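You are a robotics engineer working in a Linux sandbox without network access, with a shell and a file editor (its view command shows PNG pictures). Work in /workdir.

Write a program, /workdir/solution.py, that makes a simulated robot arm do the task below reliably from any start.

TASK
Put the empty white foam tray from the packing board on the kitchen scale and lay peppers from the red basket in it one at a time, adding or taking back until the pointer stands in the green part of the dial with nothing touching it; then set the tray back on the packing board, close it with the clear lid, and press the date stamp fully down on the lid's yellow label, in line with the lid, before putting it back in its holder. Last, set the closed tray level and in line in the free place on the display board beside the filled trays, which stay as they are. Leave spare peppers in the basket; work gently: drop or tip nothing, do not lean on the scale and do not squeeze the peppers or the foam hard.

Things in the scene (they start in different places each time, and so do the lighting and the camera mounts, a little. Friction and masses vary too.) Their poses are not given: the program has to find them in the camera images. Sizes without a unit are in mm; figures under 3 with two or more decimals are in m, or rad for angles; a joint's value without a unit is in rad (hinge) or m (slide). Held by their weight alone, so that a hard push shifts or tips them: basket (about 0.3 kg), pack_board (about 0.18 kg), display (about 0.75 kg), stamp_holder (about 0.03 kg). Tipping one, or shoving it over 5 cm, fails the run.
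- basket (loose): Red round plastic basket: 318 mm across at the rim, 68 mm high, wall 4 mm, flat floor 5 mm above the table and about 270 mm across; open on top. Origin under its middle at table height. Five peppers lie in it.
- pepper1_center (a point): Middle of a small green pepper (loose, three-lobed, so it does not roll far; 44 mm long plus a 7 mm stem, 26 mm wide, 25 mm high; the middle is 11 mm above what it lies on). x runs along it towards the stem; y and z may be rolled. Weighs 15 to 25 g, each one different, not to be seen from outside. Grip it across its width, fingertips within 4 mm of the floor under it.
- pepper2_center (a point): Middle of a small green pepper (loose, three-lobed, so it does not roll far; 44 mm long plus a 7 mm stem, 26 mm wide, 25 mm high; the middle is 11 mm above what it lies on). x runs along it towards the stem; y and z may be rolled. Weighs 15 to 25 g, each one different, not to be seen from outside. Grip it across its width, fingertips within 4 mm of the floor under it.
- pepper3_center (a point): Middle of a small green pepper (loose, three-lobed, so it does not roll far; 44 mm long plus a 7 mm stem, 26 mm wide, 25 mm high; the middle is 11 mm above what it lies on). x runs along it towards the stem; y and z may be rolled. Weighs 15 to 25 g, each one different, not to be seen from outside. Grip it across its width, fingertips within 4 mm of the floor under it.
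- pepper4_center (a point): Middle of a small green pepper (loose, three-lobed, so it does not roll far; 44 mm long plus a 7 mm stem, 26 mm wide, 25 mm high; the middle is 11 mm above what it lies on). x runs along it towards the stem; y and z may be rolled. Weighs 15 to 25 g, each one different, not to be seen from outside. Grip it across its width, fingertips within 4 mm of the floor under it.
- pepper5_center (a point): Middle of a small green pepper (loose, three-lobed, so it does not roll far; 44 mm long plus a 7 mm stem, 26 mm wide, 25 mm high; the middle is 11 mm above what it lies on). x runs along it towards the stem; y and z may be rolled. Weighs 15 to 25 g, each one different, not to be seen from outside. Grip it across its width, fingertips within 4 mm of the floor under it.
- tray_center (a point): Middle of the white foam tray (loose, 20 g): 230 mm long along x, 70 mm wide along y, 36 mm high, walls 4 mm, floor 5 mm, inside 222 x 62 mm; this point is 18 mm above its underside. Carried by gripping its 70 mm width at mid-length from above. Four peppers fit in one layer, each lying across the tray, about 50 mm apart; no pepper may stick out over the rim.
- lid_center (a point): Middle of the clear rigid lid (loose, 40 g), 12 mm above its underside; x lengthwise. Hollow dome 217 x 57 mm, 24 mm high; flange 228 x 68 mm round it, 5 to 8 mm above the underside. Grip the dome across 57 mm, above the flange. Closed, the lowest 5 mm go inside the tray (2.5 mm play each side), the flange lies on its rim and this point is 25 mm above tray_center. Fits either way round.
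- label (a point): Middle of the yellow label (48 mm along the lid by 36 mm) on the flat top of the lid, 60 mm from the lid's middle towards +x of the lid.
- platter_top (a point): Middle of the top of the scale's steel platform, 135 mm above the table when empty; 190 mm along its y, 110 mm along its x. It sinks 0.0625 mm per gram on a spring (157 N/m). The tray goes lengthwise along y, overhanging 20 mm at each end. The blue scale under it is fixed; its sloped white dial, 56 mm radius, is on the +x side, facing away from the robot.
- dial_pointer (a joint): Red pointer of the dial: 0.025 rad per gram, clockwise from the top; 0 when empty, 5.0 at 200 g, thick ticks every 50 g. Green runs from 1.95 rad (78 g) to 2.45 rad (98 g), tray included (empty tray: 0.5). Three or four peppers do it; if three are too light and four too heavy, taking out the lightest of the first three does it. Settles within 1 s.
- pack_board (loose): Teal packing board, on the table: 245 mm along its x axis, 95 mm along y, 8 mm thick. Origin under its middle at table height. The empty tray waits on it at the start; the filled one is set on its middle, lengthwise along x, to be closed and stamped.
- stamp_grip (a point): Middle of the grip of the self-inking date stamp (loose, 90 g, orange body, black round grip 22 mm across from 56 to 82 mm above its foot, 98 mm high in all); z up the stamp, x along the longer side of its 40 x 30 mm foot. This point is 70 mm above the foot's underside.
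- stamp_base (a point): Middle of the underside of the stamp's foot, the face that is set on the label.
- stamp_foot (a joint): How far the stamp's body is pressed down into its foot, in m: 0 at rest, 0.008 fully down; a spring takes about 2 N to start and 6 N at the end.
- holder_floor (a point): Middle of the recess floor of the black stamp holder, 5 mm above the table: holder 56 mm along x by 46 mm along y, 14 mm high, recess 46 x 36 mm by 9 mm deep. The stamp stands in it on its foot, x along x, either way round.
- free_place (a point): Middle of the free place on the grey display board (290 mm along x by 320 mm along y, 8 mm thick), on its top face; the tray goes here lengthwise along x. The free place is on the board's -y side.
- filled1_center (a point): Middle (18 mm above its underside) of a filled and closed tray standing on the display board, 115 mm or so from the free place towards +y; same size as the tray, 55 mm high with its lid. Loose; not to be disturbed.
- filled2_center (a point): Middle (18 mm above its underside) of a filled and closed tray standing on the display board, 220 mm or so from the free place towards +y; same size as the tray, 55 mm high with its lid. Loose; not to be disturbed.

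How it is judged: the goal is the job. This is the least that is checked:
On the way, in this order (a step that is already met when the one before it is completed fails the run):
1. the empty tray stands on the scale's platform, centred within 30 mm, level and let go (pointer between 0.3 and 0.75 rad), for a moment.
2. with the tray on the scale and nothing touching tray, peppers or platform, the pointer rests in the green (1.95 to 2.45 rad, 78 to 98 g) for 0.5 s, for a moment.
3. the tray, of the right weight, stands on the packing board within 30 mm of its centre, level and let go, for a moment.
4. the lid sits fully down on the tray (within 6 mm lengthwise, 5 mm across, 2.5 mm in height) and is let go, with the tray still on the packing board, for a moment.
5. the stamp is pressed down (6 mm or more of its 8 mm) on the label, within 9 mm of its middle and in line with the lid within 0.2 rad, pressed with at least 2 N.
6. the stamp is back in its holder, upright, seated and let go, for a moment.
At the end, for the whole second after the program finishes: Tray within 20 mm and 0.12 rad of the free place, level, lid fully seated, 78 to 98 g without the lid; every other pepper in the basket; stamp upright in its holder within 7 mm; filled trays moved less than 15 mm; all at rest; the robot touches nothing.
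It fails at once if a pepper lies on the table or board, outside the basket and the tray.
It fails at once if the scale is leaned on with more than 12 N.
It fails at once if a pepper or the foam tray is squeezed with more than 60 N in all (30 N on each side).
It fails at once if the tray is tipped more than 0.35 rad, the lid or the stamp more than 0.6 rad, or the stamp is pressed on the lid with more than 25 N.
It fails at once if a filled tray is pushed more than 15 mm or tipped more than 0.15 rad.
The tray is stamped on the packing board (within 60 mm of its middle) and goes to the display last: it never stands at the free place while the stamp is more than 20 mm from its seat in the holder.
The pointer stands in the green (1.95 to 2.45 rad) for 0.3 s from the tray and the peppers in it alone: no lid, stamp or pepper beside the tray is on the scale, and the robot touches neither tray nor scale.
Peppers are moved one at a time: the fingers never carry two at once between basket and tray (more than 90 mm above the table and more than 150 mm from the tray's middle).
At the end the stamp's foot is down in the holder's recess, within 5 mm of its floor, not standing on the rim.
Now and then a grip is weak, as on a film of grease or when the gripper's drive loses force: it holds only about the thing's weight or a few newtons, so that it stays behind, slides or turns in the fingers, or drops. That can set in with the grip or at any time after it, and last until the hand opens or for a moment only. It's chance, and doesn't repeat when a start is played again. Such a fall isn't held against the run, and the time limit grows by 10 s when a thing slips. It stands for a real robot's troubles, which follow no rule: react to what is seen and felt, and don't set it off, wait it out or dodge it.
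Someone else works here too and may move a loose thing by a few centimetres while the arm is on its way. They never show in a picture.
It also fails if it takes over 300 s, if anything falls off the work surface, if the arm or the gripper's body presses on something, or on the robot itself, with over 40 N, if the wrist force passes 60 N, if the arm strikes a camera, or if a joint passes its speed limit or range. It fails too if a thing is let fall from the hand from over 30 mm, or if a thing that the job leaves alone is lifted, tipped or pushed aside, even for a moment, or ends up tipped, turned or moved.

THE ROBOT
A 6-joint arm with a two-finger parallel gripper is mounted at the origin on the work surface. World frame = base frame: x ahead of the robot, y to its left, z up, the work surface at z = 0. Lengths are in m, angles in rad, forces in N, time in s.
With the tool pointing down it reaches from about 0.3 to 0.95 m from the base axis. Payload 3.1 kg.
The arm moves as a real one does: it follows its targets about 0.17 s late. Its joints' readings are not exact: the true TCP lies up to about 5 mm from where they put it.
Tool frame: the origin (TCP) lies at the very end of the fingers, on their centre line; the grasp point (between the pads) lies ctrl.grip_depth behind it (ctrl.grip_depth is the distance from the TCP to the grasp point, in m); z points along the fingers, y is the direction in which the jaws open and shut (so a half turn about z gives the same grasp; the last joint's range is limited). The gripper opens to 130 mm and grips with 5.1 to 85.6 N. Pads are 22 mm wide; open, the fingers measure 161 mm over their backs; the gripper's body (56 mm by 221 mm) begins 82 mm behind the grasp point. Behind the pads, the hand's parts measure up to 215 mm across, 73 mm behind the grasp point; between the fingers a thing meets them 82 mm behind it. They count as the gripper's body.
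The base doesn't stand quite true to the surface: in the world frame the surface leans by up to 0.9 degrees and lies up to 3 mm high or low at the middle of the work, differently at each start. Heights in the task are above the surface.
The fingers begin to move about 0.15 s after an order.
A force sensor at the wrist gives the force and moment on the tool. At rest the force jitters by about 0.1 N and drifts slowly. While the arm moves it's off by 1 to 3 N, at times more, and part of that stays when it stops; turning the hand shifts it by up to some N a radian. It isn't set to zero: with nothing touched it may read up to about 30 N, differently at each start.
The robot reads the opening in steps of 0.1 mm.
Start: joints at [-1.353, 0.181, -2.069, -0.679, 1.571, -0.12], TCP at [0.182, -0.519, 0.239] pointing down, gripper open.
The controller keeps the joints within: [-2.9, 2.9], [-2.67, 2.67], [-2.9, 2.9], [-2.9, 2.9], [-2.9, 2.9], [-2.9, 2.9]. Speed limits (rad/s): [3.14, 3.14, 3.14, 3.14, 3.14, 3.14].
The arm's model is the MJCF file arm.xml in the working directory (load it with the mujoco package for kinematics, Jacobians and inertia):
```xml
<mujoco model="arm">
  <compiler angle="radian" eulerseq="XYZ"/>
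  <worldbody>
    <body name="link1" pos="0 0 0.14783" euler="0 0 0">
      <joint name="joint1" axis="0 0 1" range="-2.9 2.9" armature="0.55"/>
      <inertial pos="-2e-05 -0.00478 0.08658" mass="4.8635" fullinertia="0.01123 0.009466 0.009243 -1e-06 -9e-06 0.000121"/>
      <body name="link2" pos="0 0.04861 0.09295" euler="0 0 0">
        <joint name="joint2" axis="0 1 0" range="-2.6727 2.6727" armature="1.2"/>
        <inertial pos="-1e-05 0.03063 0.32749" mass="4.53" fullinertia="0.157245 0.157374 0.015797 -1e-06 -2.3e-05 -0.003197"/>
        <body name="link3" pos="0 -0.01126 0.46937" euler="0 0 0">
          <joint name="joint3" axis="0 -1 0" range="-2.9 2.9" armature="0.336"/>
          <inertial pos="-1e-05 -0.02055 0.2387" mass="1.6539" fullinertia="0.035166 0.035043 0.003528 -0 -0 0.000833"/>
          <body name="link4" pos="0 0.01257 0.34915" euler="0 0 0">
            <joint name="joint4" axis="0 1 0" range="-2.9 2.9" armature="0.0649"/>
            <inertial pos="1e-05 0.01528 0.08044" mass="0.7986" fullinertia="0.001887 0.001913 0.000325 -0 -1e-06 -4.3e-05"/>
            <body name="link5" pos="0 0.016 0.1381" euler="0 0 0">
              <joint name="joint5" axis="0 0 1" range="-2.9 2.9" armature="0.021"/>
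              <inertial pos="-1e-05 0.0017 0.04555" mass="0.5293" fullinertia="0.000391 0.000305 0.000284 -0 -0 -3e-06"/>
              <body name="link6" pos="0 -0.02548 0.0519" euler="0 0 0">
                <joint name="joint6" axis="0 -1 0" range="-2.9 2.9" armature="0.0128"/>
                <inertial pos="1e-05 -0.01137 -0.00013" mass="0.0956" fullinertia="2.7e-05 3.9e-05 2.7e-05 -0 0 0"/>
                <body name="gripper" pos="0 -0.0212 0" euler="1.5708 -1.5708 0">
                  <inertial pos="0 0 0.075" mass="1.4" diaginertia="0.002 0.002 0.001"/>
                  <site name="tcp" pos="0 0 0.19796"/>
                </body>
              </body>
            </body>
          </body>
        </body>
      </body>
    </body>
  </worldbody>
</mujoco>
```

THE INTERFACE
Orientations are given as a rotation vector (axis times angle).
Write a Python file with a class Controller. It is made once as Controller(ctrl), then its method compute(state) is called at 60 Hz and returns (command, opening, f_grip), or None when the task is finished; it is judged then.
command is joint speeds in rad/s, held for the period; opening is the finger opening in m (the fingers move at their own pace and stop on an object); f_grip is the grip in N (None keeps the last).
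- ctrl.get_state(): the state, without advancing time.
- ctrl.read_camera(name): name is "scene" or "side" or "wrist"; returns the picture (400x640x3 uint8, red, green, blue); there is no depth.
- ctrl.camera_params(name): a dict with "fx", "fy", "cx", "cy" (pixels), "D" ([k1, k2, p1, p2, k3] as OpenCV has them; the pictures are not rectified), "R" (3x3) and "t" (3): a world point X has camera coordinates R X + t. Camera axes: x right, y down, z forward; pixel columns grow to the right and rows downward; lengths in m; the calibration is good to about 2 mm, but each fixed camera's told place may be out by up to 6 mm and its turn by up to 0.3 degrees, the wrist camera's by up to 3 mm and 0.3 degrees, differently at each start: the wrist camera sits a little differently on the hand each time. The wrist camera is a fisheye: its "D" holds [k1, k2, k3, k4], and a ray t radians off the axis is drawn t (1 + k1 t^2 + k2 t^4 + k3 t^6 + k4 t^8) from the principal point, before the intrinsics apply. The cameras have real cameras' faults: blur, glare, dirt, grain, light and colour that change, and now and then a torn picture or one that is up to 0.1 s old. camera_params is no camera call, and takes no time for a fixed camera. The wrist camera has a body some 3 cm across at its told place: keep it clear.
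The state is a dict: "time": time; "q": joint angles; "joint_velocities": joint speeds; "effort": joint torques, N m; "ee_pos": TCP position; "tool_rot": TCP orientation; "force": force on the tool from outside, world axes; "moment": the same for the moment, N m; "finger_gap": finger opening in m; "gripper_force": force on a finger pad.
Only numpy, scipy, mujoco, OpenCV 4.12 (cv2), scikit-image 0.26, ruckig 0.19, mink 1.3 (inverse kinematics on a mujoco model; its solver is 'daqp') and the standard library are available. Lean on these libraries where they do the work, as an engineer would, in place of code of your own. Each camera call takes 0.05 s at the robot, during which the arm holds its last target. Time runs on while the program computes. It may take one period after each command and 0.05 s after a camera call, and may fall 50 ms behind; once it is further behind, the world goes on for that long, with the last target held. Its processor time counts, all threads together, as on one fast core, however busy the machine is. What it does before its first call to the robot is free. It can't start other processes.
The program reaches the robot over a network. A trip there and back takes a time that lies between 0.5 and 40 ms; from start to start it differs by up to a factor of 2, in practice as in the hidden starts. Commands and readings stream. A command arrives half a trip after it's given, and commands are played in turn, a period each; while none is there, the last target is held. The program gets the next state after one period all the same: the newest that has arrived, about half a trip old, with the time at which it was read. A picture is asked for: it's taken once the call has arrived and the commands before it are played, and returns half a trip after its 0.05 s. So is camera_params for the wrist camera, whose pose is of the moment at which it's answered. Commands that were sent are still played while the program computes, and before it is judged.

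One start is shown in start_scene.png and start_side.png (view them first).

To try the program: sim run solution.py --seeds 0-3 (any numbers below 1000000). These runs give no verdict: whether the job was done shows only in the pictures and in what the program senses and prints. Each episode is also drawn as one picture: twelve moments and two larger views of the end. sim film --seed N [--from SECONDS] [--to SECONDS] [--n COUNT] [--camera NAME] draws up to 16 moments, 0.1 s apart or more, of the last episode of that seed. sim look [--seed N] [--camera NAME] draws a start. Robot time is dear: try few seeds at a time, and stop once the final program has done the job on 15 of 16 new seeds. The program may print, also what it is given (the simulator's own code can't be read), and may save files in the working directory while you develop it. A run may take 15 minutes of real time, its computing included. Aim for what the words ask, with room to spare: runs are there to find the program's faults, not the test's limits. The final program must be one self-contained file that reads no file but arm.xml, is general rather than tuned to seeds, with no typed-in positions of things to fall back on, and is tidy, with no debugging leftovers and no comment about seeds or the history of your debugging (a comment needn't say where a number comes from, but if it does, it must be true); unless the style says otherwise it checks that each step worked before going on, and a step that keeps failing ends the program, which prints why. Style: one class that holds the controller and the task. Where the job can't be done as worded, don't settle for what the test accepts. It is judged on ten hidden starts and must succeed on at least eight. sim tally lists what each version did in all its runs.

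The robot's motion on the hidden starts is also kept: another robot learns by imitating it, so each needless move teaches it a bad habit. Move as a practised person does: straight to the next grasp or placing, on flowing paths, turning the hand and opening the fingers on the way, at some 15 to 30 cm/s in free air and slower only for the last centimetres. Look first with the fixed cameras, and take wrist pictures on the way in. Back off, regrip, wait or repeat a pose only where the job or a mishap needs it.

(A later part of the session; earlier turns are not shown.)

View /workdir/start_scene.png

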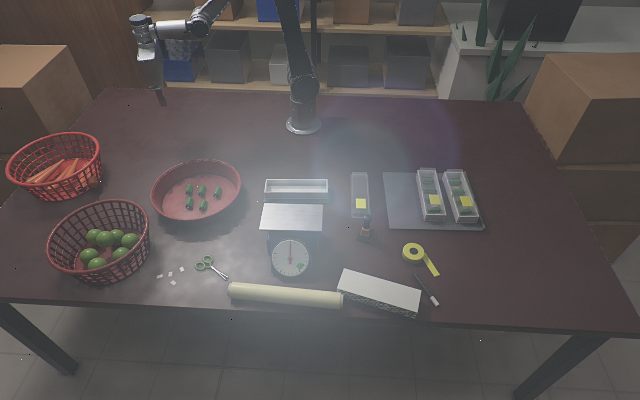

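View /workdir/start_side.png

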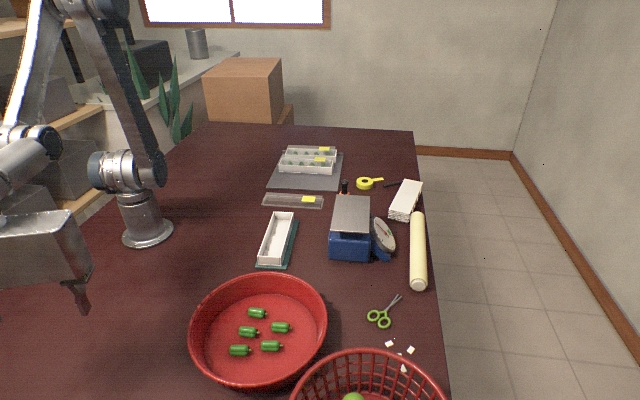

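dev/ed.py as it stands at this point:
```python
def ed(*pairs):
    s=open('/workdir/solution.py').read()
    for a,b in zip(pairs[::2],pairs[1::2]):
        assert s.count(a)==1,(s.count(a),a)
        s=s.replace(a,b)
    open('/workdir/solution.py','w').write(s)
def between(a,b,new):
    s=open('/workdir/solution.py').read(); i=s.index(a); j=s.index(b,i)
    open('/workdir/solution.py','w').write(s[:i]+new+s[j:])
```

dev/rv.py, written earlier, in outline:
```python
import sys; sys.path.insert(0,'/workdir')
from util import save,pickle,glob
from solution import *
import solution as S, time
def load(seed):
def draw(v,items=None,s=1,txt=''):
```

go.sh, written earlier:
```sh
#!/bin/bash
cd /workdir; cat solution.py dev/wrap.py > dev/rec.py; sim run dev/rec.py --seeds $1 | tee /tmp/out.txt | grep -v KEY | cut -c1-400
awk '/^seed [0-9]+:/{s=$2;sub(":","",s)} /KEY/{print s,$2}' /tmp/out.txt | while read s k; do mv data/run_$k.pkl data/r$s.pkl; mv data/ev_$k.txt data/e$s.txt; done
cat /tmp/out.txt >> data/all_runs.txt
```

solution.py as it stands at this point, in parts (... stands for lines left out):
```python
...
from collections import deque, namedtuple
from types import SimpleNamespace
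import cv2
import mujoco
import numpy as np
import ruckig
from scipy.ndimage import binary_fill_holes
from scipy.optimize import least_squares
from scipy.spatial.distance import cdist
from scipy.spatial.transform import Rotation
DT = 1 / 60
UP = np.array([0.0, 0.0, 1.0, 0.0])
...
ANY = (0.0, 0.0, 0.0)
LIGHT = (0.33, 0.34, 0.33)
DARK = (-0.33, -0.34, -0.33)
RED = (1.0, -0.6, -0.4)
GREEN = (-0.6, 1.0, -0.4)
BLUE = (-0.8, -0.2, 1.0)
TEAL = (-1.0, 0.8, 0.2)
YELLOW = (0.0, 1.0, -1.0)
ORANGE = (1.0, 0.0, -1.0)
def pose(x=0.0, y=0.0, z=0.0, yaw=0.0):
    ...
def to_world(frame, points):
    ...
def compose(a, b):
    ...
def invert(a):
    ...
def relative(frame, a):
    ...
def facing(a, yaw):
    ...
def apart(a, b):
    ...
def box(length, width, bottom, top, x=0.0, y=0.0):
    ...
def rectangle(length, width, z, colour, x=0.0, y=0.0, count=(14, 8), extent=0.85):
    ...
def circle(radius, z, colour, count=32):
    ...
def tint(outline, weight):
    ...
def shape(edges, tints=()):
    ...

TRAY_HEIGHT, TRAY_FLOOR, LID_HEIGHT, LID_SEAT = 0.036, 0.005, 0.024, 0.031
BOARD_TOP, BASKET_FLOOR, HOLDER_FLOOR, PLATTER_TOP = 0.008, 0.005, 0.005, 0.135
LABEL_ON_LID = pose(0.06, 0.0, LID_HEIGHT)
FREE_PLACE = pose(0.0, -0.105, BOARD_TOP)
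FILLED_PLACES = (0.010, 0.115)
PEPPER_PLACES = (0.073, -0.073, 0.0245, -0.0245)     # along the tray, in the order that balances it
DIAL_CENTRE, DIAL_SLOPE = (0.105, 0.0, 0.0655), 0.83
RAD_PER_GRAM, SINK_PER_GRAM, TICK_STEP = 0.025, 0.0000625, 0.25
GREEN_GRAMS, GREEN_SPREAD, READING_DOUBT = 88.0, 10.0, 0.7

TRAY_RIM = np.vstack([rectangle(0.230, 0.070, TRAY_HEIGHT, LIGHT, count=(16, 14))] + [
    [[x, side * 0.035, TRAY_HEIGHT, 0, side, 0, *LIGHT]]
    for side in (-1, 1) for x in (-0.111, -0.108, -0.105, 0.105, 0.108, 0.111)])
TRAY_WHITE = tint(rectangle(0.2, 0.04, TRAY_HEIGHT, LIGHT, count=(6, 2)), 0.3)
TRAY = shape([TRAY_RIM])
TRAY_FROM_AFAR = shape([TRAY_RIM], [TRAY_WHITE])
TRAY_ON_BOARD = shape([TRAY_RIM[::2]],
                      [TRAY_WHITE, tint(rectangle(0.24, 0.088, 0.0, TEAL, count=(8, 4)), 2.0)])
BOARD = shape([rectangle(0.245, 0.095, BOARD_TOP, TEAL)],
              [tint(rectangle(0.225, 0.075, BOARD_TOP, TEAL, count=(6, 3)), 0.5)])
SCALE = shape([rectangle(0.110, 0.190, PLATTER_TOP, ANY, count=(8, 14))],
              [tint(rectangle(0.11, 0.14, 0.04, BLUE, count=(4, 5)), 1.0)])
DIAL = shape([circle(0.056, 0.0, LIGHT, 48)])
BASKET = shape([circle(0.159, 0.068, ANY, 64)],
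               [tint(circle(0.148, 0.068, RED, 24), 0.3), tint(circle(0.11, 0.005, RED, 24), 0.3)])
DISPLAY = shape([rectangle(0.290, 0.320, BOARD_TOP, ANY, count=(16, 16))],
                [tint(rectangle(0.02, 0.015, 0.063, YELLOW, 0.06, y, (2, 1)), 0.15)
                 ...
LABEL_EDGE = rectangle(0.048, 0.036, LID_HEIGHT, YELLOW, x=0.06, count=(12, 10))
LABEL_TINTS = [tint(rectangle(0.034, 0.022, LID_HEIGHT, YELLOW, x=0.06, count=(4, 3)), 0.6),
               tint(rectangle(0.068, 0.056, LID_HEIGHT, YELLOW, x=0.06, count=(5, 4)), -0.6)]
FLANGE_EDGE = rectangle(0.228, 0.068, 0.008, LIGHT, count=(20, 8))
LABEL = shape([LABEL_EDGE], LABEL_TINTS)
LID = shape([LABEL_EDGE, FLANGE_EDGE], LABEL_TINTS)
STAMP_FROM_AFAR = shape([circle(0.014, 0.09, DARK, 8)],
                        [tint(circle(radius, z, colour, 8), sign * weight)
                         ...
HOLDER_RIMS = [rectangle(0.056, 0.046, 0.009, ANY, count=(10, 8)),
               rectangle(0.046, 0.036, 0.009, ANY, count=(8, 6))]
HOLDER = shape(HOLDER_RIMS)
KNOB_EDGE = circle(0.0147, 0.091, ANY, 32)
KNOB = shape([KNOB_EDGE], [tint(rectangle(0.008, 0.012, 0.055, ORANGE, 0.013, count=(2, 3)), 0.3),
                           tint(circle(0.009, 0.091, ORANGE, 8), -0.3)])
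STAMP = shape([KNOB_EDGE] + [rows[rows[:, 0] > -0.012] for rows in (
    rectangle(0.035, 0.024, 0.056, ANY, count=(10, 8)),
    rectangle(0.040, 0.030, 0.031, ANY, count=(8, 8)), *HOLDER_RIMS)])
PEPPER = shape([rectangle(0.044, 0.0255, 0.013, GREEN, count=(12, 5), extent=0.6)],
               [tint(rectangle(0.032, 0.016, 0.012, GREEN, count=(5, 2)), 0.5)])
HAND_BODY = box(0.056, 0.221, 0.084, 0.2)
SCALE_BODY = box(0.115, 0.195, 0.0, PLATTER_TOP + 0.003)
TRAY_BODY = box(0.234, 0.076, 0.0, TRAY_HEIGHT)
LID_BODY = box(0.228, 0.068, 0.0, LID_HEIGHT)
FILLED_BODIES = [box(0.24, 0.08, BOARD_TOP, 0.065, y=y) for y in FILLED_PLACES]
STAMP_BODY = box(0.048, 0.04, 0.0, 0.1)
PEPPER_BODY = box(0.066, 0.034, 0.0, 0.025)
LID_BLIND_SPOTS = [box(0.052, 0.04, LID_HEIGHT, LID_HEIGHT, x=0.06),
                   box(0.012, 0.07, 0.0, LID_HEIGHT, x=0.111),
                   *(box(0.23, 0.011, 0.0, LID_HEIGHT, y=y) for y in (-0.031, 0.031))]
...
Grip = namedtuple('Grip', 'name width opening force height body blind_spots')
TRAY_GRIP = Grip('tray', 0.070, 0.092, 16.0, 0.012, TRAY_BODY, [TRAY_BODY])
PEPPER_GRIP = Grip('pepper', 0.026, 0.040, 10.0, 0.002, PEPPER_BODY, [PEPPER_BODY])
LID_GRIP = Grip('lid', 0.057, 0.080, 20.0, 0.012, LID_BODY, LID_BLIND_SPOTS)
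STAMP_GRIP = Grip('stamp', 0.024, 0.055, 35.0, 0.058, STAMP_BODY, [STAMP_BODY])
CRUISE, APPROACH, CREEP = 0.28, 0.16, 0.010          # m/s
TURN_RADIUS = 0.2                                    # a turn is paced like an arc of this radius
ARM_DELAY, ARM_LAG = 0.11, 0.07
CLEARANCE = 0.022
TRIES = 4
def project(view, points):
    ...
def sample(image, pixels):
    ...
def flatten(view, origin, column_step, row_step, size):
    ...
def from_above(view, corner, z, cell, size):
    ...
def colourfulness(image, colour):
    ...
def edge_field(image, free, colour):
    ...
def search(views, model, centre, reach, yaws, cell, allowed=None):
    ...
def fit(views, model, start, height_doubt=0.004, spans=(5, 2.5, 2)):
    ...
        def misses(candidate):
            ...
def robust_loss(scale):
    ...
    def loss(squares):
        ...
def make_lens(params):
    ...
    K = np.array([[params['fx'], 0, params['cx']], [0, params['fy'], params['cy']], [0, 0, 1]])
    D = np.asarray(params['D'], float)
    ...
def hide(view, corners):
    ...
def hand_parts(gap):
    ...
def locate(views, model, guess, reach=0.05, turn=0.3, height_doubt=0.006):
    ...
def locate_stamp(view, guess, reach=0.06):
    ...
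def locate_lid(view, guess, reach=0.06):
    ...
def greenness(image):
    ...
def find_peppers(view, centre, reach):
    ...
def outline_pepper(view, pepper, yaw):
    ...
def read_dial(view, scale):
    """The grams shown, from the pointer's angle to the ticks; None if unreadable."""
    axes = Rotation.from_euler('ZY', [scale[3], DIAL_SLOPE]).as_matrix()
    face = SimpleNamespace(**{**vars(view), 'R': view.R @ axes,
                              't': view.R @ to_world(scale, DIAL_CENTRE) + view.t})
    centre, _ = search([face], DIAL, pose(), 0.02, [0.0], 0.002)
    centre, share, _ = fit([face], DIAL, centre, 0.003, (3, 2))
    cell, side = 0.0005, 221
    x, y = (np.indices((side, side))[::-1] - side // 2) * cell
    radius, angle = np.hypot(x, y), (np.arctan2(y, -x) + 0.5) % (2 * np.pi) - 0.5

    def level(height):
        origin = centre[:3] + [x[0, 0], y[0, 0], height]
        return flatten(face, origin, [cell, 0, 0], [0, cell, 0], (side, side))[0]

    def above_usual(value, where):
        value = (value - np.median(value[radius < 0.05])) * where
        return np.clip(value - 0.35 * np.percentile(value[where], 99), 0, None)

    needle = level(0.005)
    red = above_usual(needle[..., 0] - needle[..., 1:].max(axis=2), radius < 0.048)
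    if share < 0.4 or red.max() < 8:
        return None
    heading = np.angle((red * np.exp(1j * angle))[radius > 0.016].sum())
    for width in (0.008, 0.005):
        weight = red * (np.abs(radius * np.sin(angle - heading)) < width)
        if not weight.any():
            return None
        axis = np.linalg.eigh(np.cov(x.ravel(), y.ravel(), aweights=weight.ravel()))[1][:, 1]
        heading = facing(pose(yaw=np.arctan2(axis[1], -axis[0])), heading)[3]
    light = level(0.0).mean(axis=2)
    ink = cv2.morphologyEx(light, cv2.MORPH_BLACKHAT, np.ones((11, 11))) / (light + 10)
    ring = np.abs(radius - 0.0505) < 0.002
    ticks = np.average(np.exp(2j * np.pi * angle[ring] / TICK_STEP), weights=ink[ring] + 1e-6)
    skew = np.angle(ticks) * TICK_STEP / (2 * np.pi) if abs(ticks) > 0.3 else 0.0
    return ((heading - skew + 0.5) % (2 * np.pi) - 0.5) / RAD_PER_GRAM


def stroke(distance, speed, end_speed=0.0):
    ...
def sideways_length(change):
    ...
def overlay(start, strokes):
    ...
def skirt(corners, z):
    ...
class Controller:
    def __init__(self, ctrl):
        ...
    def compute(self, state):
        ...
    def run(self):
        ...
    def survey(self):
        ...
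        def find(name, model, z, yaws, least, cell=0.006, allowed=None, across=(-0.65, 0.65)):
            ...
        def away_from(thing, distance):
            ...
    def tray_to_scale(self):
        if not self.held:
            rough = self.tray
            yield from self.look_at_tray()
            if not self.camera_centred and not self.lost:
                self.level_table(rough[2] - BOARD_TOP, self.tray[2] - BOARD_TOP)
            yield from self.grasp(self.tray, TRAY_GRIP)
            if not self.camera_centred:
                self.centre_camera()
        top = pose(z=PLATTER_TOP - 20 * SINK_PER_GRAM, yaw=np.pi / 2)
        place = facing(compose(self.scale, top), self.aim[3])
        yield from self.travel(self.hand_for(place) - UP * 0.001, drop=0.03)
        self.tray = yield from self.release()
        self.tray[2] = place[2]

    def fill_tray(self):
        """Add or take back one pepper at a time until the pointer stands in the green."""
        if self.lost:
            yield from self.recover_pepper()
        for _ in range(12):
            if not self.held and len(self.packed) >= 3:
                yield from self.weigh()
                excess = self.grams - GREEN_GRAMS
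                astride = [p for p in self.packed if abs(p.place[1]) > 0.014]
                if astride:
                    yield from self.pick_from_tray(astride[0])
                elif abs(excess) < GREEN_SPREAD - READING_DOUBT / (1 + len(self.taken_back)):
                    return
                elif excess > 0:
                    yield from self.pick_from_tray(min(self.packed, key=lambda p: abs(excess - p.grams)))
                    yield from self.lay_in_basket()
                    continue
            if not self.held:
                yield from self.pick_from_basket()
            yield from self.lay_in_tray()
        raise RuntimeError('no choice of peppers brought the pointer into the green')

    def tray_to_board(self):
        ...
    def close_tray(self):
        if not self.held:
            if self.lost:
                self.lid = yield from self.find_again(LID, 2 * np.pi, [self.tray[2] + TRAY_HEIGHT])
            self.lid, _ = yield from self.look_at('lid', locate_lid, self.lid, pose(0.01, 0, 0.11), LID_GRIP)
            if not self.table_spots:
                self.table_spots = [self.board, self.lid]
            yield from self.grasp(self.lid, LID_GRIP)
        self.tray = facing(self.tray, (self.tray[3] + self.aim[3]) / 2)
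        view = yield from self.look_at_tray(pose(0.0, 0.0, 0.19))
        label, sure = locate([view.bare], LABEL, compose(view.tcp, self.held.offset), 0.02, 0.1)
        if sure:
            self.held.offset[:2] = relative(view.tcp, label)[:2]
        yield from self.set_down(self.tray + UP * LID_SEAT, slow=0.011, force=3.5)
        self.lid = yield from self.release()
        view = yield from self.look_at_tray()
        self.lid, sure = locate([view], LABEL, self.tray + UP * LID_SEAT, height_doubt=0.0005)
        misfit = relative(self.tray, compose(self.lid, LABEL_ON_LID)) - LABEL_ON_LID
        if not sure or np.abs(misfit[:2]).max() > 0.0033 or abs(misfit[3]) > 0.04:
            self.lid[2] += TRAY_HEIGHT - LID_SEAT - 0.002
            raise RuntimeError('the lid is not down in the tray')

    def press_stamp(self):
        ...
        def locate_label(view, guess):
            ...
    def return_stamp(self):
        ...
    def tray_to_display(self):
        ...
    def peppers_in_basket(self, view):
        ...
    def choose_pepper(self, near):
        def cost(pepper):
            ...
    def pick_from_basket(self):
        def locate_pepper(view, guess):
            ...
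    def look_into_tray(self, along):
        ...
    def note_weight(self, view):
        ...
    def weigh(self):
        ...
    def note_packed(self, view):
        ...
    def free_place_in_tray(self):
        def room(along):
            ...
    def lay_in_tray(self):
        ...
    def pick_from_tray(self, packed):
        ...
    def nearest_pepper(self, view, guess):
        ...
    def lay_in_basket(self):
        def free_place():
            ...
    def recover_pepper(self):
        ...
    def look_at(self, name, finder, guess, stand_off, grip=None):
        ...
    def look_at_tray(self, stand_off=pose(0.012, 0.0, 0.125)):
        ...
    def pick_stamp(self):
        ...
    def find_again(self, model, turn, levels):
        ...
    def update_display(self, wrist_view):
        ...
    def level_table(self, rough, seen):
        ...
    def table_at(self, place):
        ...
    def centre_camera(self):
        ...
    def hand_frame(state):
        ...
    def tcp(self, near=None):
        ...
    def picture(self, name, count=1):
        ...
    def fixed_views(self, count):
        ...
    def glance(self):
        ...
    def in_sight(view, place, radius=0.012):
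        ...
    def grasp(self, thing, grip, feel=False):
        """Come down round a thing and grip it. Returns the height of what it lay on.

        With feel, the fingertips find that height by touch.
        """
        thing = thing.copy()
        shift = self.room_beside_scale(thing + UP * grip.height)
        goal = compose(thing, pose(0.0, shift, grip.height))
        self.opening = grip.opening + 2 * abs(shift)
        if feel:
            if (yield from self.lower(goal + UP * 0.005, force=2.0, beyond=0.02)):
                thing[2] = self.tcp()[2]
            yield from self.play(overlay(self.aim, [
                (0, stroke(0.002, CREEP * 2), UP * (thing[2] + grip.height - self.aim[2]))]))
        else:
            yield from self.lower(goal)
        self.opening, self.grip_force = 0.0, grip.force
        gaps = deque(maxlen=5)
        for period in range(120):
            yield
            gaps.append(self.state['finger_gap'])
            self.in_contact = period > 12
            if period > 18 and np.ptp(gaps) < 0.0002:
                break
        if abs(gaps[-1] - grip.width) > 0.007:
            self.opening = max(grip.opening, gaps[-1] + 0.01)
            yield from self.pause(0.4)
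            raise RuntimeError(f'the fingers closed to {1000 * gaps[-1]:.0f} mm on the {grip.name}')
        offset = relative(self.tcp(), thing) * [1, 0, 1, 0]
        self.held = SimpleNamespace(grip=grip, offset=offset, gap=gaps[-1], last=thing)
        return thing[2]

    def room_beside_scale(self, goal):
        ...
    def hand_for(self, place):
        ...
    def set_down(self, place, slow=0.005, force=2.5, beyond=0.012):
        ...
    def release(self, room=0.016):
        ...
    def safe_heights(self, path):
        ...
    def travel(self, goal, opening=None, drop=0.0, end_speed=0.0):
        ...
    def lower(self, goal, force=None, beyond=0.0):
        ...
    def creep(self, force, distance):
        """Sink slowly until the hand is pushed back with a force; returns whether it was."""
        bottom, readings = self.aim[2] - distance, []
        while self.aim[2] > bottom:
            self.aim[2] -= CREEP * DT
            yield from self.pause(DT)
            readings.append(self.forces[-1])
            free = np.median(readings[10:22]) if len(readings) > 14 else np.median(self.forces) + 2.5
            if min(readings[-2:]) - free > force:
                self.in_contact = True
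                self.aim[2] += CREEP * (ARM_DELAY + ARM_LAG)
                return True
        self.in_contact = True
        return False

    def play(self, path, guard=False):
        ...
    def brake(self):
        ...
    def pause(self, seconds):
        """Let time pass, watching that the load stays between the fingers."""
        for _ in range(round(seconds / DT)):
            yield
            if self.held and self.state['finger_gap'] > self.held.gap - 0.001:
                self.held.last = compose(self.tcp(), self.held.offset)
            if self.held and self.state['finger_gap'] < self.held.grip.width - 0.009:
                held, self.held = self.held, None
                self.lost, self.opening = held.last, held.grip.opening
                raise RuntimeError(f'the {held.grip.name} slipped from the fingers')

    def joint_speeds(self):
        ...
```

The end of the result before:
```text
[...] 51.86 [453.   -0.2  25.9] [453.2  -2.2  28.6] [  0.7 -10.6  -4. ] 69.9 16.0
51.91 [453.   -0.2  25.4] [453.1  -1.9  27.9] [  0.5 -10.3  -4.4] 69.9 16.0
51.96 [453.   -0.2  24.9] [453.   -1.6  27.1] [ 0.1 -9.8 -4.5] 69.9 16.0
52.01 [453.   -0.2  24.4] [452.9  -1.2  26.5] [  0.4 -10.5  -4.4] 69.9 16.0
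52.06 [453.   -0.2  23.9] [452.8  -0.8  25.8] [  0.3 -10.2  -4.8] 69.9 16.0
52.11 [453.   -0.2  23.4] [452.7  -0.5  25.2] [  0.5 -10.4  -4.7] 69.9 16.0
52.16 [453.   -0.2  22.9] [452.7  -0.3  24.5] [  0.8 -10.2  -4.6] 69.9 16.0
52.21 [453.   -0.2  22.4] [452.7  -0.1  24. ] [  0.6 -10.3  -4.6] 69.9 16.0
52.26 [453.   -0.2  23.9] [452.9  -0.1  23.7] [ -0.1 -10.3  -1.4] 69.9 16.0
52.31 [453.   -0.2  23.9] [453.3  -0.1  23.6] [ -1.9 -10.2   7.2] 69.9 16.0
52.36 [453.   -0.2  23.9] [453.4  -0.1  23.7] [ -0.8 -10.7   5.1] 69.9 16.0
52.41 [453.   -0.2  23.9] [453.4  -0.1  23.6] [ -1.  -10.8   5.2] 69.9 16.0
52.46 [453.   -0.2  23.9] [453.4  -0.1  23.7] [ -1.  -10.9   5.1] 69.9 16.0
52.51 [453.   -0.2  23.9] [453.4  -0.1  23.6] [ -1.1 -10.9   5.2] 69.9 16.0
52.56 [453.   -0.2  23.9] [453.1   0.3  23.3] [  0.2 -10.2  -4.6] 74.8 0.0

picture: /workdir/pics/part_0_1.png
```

```bash
cd /workdir/dev; sed -i 's/if self.lost:/if self.lost is not None:/; s/ and not self.lost:/:/' ../solution.py; python - <<'E'
from ed import *
ed("gap=gaps[-1], last=thing)","gap=gaps[-1], first=thing, last=thing)",
"                self.lost, self.opening = held.last, held.grip.opening\n","""                stayed_behind = np.linalg.norm((held.last - held.first)[:3]) < 0.035
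                self.lost, self.opening = None if stayed_behind else held.last, held.grip.opening
                if held.grip.name == 'pepper':
                    self.lost = held.last
""",
"self.aim[2] += CREEP * (ARM_DELAY + ARM_LAG)","self.aim[2] += CREEP * (ARM_DELAY + ARM_LAG) + 0.0006",
"UP * (thing[2] + grip.height - self.aim[2]))]))","UP * (thing[2] + grip.height + 0.001 - self.aim[2]))]))")
E
cat > t6.py <<'E'
from rv import *
np.set_printoptions(precision=2,suppress=True,linewidth=200)
pics,log=load(sys.argv[1])
for v in pics:
  if hasattr(v,'dial'):
    out=[]
    for slope in(.785,.83,.873):
      scale=v.dial
      axes = Rotation.from_euler('ZY', [scale[3], slope]).as_matrix()
      face = SimpleNamespace(**{**vars(v), 'R': v.R @ axes,'t': v.R @ to_world(scale, DIAL_CENTRE) + v.t})
      c,_=search([face], DIAL, pose(), 0.02, [0.0], 0.002);c,sh,_=fit([face], DIAL, c, 0.003, (3, 2))
      e=[];A=np.arange(21)*.25
      for a in A:
        d=np.linspace(-.09,.09,37);r=np.linspace(.049,.052,5)[:,None]
        P=np.stack([-r*np.cos(a+d),r*np.sin(a+d),0*r*d],-1)+c[:3];L=sample(v.image,project(face,P)).mean((0,2));w=np.clip(np.median(L)-L-1,0,None)**2;e.append((w@d)/(w.sum()+1e-9)/.025)
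      B=np.c_[A*0+1,np.sin(A),np.cos(A),np.sin(2*A),np.cos(2*A)];k=np.linalg.lstsq(B,e,rcond=None)[0]
      S.DIAL_SLOPE=slope
      out.append('%s %.2f z%.1f g%.2f'%(k,sh,c[2]*1e3,read_dial(v,scale)))
    print(*out,sep=' | ')
E
python t6.py 1
```

```text
[-0.39 -0.64 -0.63 -2.24 -0.64] 0.46 z-0.0 g23.76 | [-0.13  2.23  0.02  1.27 -0.07] 0.75 z-0.0 g20.97 | [-0.11  0.56 -0.01  0.07 -0.03] 0.98 z-0.1 g18.66
[ 0.5  -1.5   1.8  -2.71  0.78] 0.50 z-0.2 g39.90 | [-0.68  1.54 -1.    0.35 -0.4 ] 0.79 z-0.0 g37.87 | [-0.16  0.52 -0.16  0.04 -0.09] 0.96 z-0.1 g36.04
[ 0.12 -0.6  -0.01 -2.47 -0.34] 0.46 z-0.0 g61.45 | [-0.61  2.12 -0.88  1.06 -0.65] 0.85 z-0.0 g60.14 | [-0.11  0.49 -0.07  0.04 -0.06] 0.98 z-0.2 g58.61
[ 0.24 -0.85  0.33 -2.51 -0.04] 0.46 z-0.0 g77.31 | [-1.13  2.02 -1.7   0.92 -1.09] 0.81 z-0.0 g76.90 | [-0.13  0.52 -0.02  0.07 -0.07] 0.98 z-0.2 g76.46
[ 0.03 -0.73 -0.01 -2.42 -0.13] 0.44 z-0.0 g77.30 | [-0.82  2.3  -1.44  1.33 -0.89] 0.81 z-0.0 g76.92 | [-0.08  0.49 -0.12  0.09 -0.03] 1.00 z-0.2 g76.51
[ 0.13 -1.49  0.88 -2.6  -0.36] 0.48 z0.0 g77.29 | [-0.8   2.38 -1.28  1.47 -0.87] 0.92 z-0.2 g76.69 | [-0.13  0.52 -0.11  0.06 -0.07] 0.98 z-0.8 g75.96
Traceback (most recent call last):
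  File "/workdir/dev/t6.py", line 18, in <module>
    out.append('%s %.2f z%.1f g%.2f'%(k,sh,c[2]*1e3,read_dial(v,scale)))
               ~~~~~~~~~~~~~~~~~~~~~^~~~~~~~~~~~~~~~~~~~~~~~~~~~~~~~~~~
TypeError: must be real number, not NoneType
```

```bash
cd /workdir/dev; python - <<'E'
from ed import *
ed("(0.105, 0.0, 0.0655), 0.83","(0.105, 0.0, 0.0655), 0.874",
"        weight = red * (np.abs(radius * np.sin(angle - heading)) < width)\n","""        along, across = radius * np.cos(angle - heading), radius * np.sin(angle - heading)
        weight = red * (np.abs(across) < width) * (np.abs(along - 0.026) < 0.015)
""")
E
cat >> wrap.py <<'E'
    def note_weight(s,v):
        super().note_weight(v)
        if XCHECK: _ev('  scene:'); read_dial(s.picture('scene',3),s.scale)
XCHECK=True
E
python - <<'E'
from rv import *
pics,log=load(1)
print([round(read_dial(v,v.dial),2) for v in pics if hasattr(v,'dial')])
E
./go.sh 0; cat ../data/e0.txt | grep -vE "search|fit DIAL|BASKET"; python rv.py 0 "[i for i in range(len(pics)) if pics[i].name=='wrist']"
```

View /workdir/pics/a.png

```text
[np.float64(19.97), np.float64(37.15), np.float64(60.19), np.float64(77.51), np.float64(77.71), np.float64(77.27), np.float64(101.23), np.float64(101.12), np.float64(82.52), np.float64(82.87)]
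seed 0: ran (73.13 s, 0.47 s of it while the program computed)
  peaks (forces smoothed over 0.04 s; joint_speed as a share of its limit): {'wrist_N': 10.79, 'joint_speed': 0.46}
  printed:
    58.0 s, stamping the label: the label is not to be seen
    62.5 s, stamping the label: the label is not to be seen
    67.0 s, stamping the label: the label is not to be seen
    71.5 s, stamping the label: the label is not to be seen
    Stopped: stamping the label failed 4 times; the last time the label is not to be seen.
seed 0 drawn, picture: /workdir/pics/film_17_0.png
1 run
  0.03   fit SCALE pic 1 [0.6819 0.0446 0.0078 0.0691] 0.80 [54. 16.]
  0.03   fit DISPLAY pic 1 [0.458  0.5097 0.0056 0.0292] 0.71 [33. 57.]
  0.03   fit TRAY_ON_BOARD pic 1 [ 0.4502  0.0118  0.0115 -1.475 ] 0.62 [21. 24.]
  0.03   fit LID pic 1 [ 0.4395  0.2505  0.0012 -0.0474] 0.74 [ 36. 112.]
  3.66   fit TRAY pic 2 [ 0.4563  0.0133  0.0142 -1.4302] 1.00 [14. 31.]
  3.66 GRASP tray [ 0.4563  0.0133  0.0142 -1.4302]
  5.12  held [-0.0003  0.     -0.011   0.    ] gap 0.0699 F 16.0 err [-0.5453 -0.3717 -1.0484 -0.0492] z 0.0142
  5.12   fit TRAY pic 3 [ 0.4551  0.0131  0.011  -1.4306] 1.00 [ 0. 16.]
  7.05 RELEASE tray [-0.0003  0.     -0.011   0.    ] err [ 0.1626 -0.4718  4.3632  0.5903]
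  7.35  at [ 0.6821  0.0443  0.1406 -1.5014]
  9.72   fit PEPPER pic 4 [ 0.5254 -0.2723  0.0093  2.3849] 0.65 [ 6. 16.]
  9.72 GRASP pepper [ 0.5275 -0.2743  0.0093 -0.7567]
 11.69  creep (2.0, 0.02) True went 8.8 err [-0.1487  0.2406 -1.0365  0.0147]
 12.28  held [ 0.0006  0.     -0.0025  0.    ] gap 0.0247 F 10.0 err [-0.5163  0.3793 -0.5448 -0.4029] z 0.0075
 14.19   fit TRAY pic 5 [ 0.7042  0.07    0.1499 -1.4917] 0.49 [ 4. 13.]
 14.19   fit TRAY pic 6 [ 0.7036  0.07    0.1449 -1.4912] 0.65 [ 4. 20.]
 14.19   fit TRAY pic 7 [ 0.7037  0.07    0.1453 -1.4941] 0.43 [ 3. 12.]
 14.19   DIAL 20.16
 14.19   scene:
 14.19   DIAL 20.01
 15.27 RELEASE pepper [ 0.0006  0.     -0.0025  0.    ] err [ 0.3508  1.3457  3.2539 -0.8084]
 15.58  at [ 0.6878 -0.0272  0.1459  0.0685]
 17.92   fit PEPPER pic 9 [ 0.4996 -0.3147  0.0075  2.7282] 0.68 [ 6. 17.]
 17.92 GRASP pepper [ 0.5023 -0.3159  0.0075 -0.4134]
 19.31  held [-0.0001 -0.     -0.0014 -0.    ] gap 0.0250 F 9.9 err [ 0.491   0.8765 -0.5526  1.051 ] z 0.0075
 21.86   fit TRAY pic 10 [ 0.6853  0.0479  0.142  -1.5182] 0.47 [14. 13.]
 21.86   DIAL 37.84
 21.86   scene:
 21.86   DIAL 38.10
 22.82 RELEASE pepper [-0.0001 -0.     -0.0014 -0.    ] err [1.5123 0.6594 6.5583 1.1581]
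 23.14  at [0.6819 0.1214 0.1472 0.0537]
 25.86   fit PEPPER pic 12 [ 0.5707 -0.325   0.0075  2.5116] 0.65 [ 5. 17.]
 25.86 GRASP pepper [ 0.5732 -0.3268  0.0075 -0.63  ]
 27.23  held [-0.     -0.     -0.0014 -0.    ] gap 0.0249 F 9.9 err [ 0.3753  0.5103 -0.5575  0.6103] z 0.0075
 29.42   fit TRAY pic 13 [ 0.6841  0.0407  0.1421 -1.5099] 0.44 [12. 12.]
 29.42   fit TRAY pic 14 [ 0.6877  0.0436  0.1379 -1.5193] 0.51 [19. 12.]
 29.42   DIAL 62.97
 29.42   scene:
 29.42   DIAL 62.29
 30.47 RELEASE pepper [-0.     -0.     -0.0014 -0.    ] err [1.7778 2.0822 6.6402 3.8921]
 30.78  at [0.6897 0.0205 0.1433 0.0549]
 31.70   fit TRAY pic 16 [ 0.6825  0.0439  0.1363 -1.5179] 0.82 [22. 19.]
 31.70   DIAL 84.86
 31.70   scene:
 31.70   DIAL 84.00
 32.18   DIAL 84.94
 32.18   scene:
 32.18   DIAL 84.26
 34.28   fit TRAY pic 20 [ 0.6842  0.0448  0.138  -1.5211] 0.75 [14. 19.]
 34.28   fit BOARD pic 20 [ 0.4579  0.0121  0.006  -1.501 ] 0.90 [10. 25.]
 34.28 GRASP tray [ 0.6842  0.0448  0.138  -1.5211]
 35.77  held [ 0.0015  0.     -0.0115 -0.    ] gap 0.0699 F 16.0 err [-0.4267  1.4578 -0.466   2.3595] z 0.1380
 38.42  creep (2.5, 0.017) True went 4.2 err [-0.0559 -0.1671 -0.7932 -0.2356]
 38.42 RELEASE tray [ 0.0015  0.     -0.0115 -0.    ] err [-0.0559 -0.1671 -0.7932 -0.2356]
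 38.72  at [ 0.4576  0.0119  0.0144 -1.5013]
 39.88   fit TRAY pic 21 [ 0.4586  0.0117  0.0151 -1.5033] 0.89 [14. 27.]
 41.72   fit LID pic 22 [ 0.452   0.2513  0.0095 -0.031 ] 0.57 [12. 38.]
 41.72   fit ? pic 22 [ 0.4519  0.2513  0.0095 -0.0303] 1.00 [ 8. 36.]
 41.72   fit LID pic 22 [ 0.452   0.2513  0.0095 -0.031 ] 0.58 [12. 39.]
 41.72 GRASP lid [ 0.452   0.2513  0.0095 -0.031 ]
 43.08  held [-0.0003 -0.     -0.0118  0.    ] gap 0.0568 F 20.0 err [ 0.2651  0.1994 -0.1682 -0.5097] z 0.0095
 45.06   fit TRAY pic 23 [ 0.459   0.0122  0.0162 -1.5038] 0.69 [14. 11.]
 45.06   fit LABEL pic 23 [ 0.4593  0.0122  0.1919 -1.5116] 0.75 [ 9. 24.]
 47.68  creep (3.5, 0.023) True went 11.6 err [ 0.5011 -0.2595 -0.3728  1.3367]
 47.68 RELEASE lid [-0.0004  0.0009 -0.0118  0.    ] err [ 0.5011 -0.2595 -0.3728  1.3367]
 47.98  at [ 0.4591  0.012   0.046  -1.503 ]
 49.05   fit TRAY pic 24 [ 0.4586  0.0119  0.0157 -1.5027] 1.00 [14. 32.]
 49.05   fit LABEL pic 24 [ 0.4592  0.0119  0.0467 -1.499 ] 0.59 [10. 16.]
 50.92   fit KNOB pic 25 [ 0.6231  0.2636  0.0145 -0.0015] 1.00 [16. 16.]
 50.92   fit STAMP pic 25 [0.6247 0.2644 0.0185 0.4613] 0.51 [31. 29.]
 50.92 GRASP stamp [0.6231 0.2636 0.0145 0.4613]
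 52.62  held [-0.0004 -0.     -0.0578  0.    ] gap 0.0256 F 33.4 err [ 0.3583  0.2538 -0.1901 -0.284 ] z 0.0145
 54.95   fit LABEL pic 26 [ 0.4292  0.0619  0.0467 -1.199 ] 0.00 [0. 0.]
 55.03   fit LABEL pic 27 [ 0.4292  0.0619  0.0467 -1.199 ] 0.00 [0. 0.]
 56.02   fit LABEL pic 28 [ 0.4242  0.0619  0.0467 -1.199 ] 0.00 [0. 0.]
 57.01   fit LABEL pic 29 [ 0.4581  0.0137  0.0467 -1.4941] 0.39 [ 7. 10.]
 58.00   fit LABEL pic 30 [ 0.4206  0.0637  0.0467 -1.1941] 0.00 [0. 0.]
 59.44   fit LABEL pic 31 [ 0.4292  0.0619  0.0467 -1.199 ] 0.00 [0. 0.]
 59.52   fit LABEL pic 32 [ 0.4292  0.0619  0.0467 -1.199 ] 0.00 [0. 0.]
 60.51   fit LABEL pic 33 [ 0.4317  0.0619  0.0467 -1.199 ] 0.00 [0. 0.]
 61.51   fit LABEL pic 34 [ 0.4579  0.0137  0.0467 -1.4857] 0.41 [ 6. 12.]
 62.50   fit LABEL pic 35 [ 0.4204  0.0637  0.0467 -1.1857] 0.00 [0. 0.]
 63.94   fit LABEL pic 36 [ 0.4292  0.0619  0.0467 -1.199 ] 0.00 [0. 0.]
 64.02   fit LABEL pic 37 [ 0.4792  0.0619  0.0467 -1.799 ] 0.00 [0. 0.]
 65.00   fit LABEL pic 38 [ 0.4392  0.0619  0.0467 -1.199 ] 0.00 [0. 0.]
 66.00   fit LABEL pic 39 [ 0.4017  0.1119  0.0467 -0.999 ] 0.00 [0. 0.]
 66.98   fit LABEL pic 40 [ 0.3517  0.1619  0.0467 -0.699 ] 0.00 [0. 0.]
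 68.46   fit LABEL pic 41 [ 0.4792  0.0619  0.0467 -1.799 ] 0.00 [0. 0.]
 68.53   fit LABEL pic 42 [ 0.4292  0.0619  0.0467 -1.199 ] 0.00 [0. 0.]
 69.51   fit LABEL pic 43 [ 0.4292  0.0619  0.0467 -1.199 ] 0.00 [0. 0.]
 70.51   fit LABEL pic 44 [ 0.3917  0.1119  0.0467 -0.999 ] 0.00 [0. 0.]
 71.49   fit LABEL pic 45 [ 0.3417  0.1619  0.0467 -0.749 ] 0.00 [0. 0.]
```

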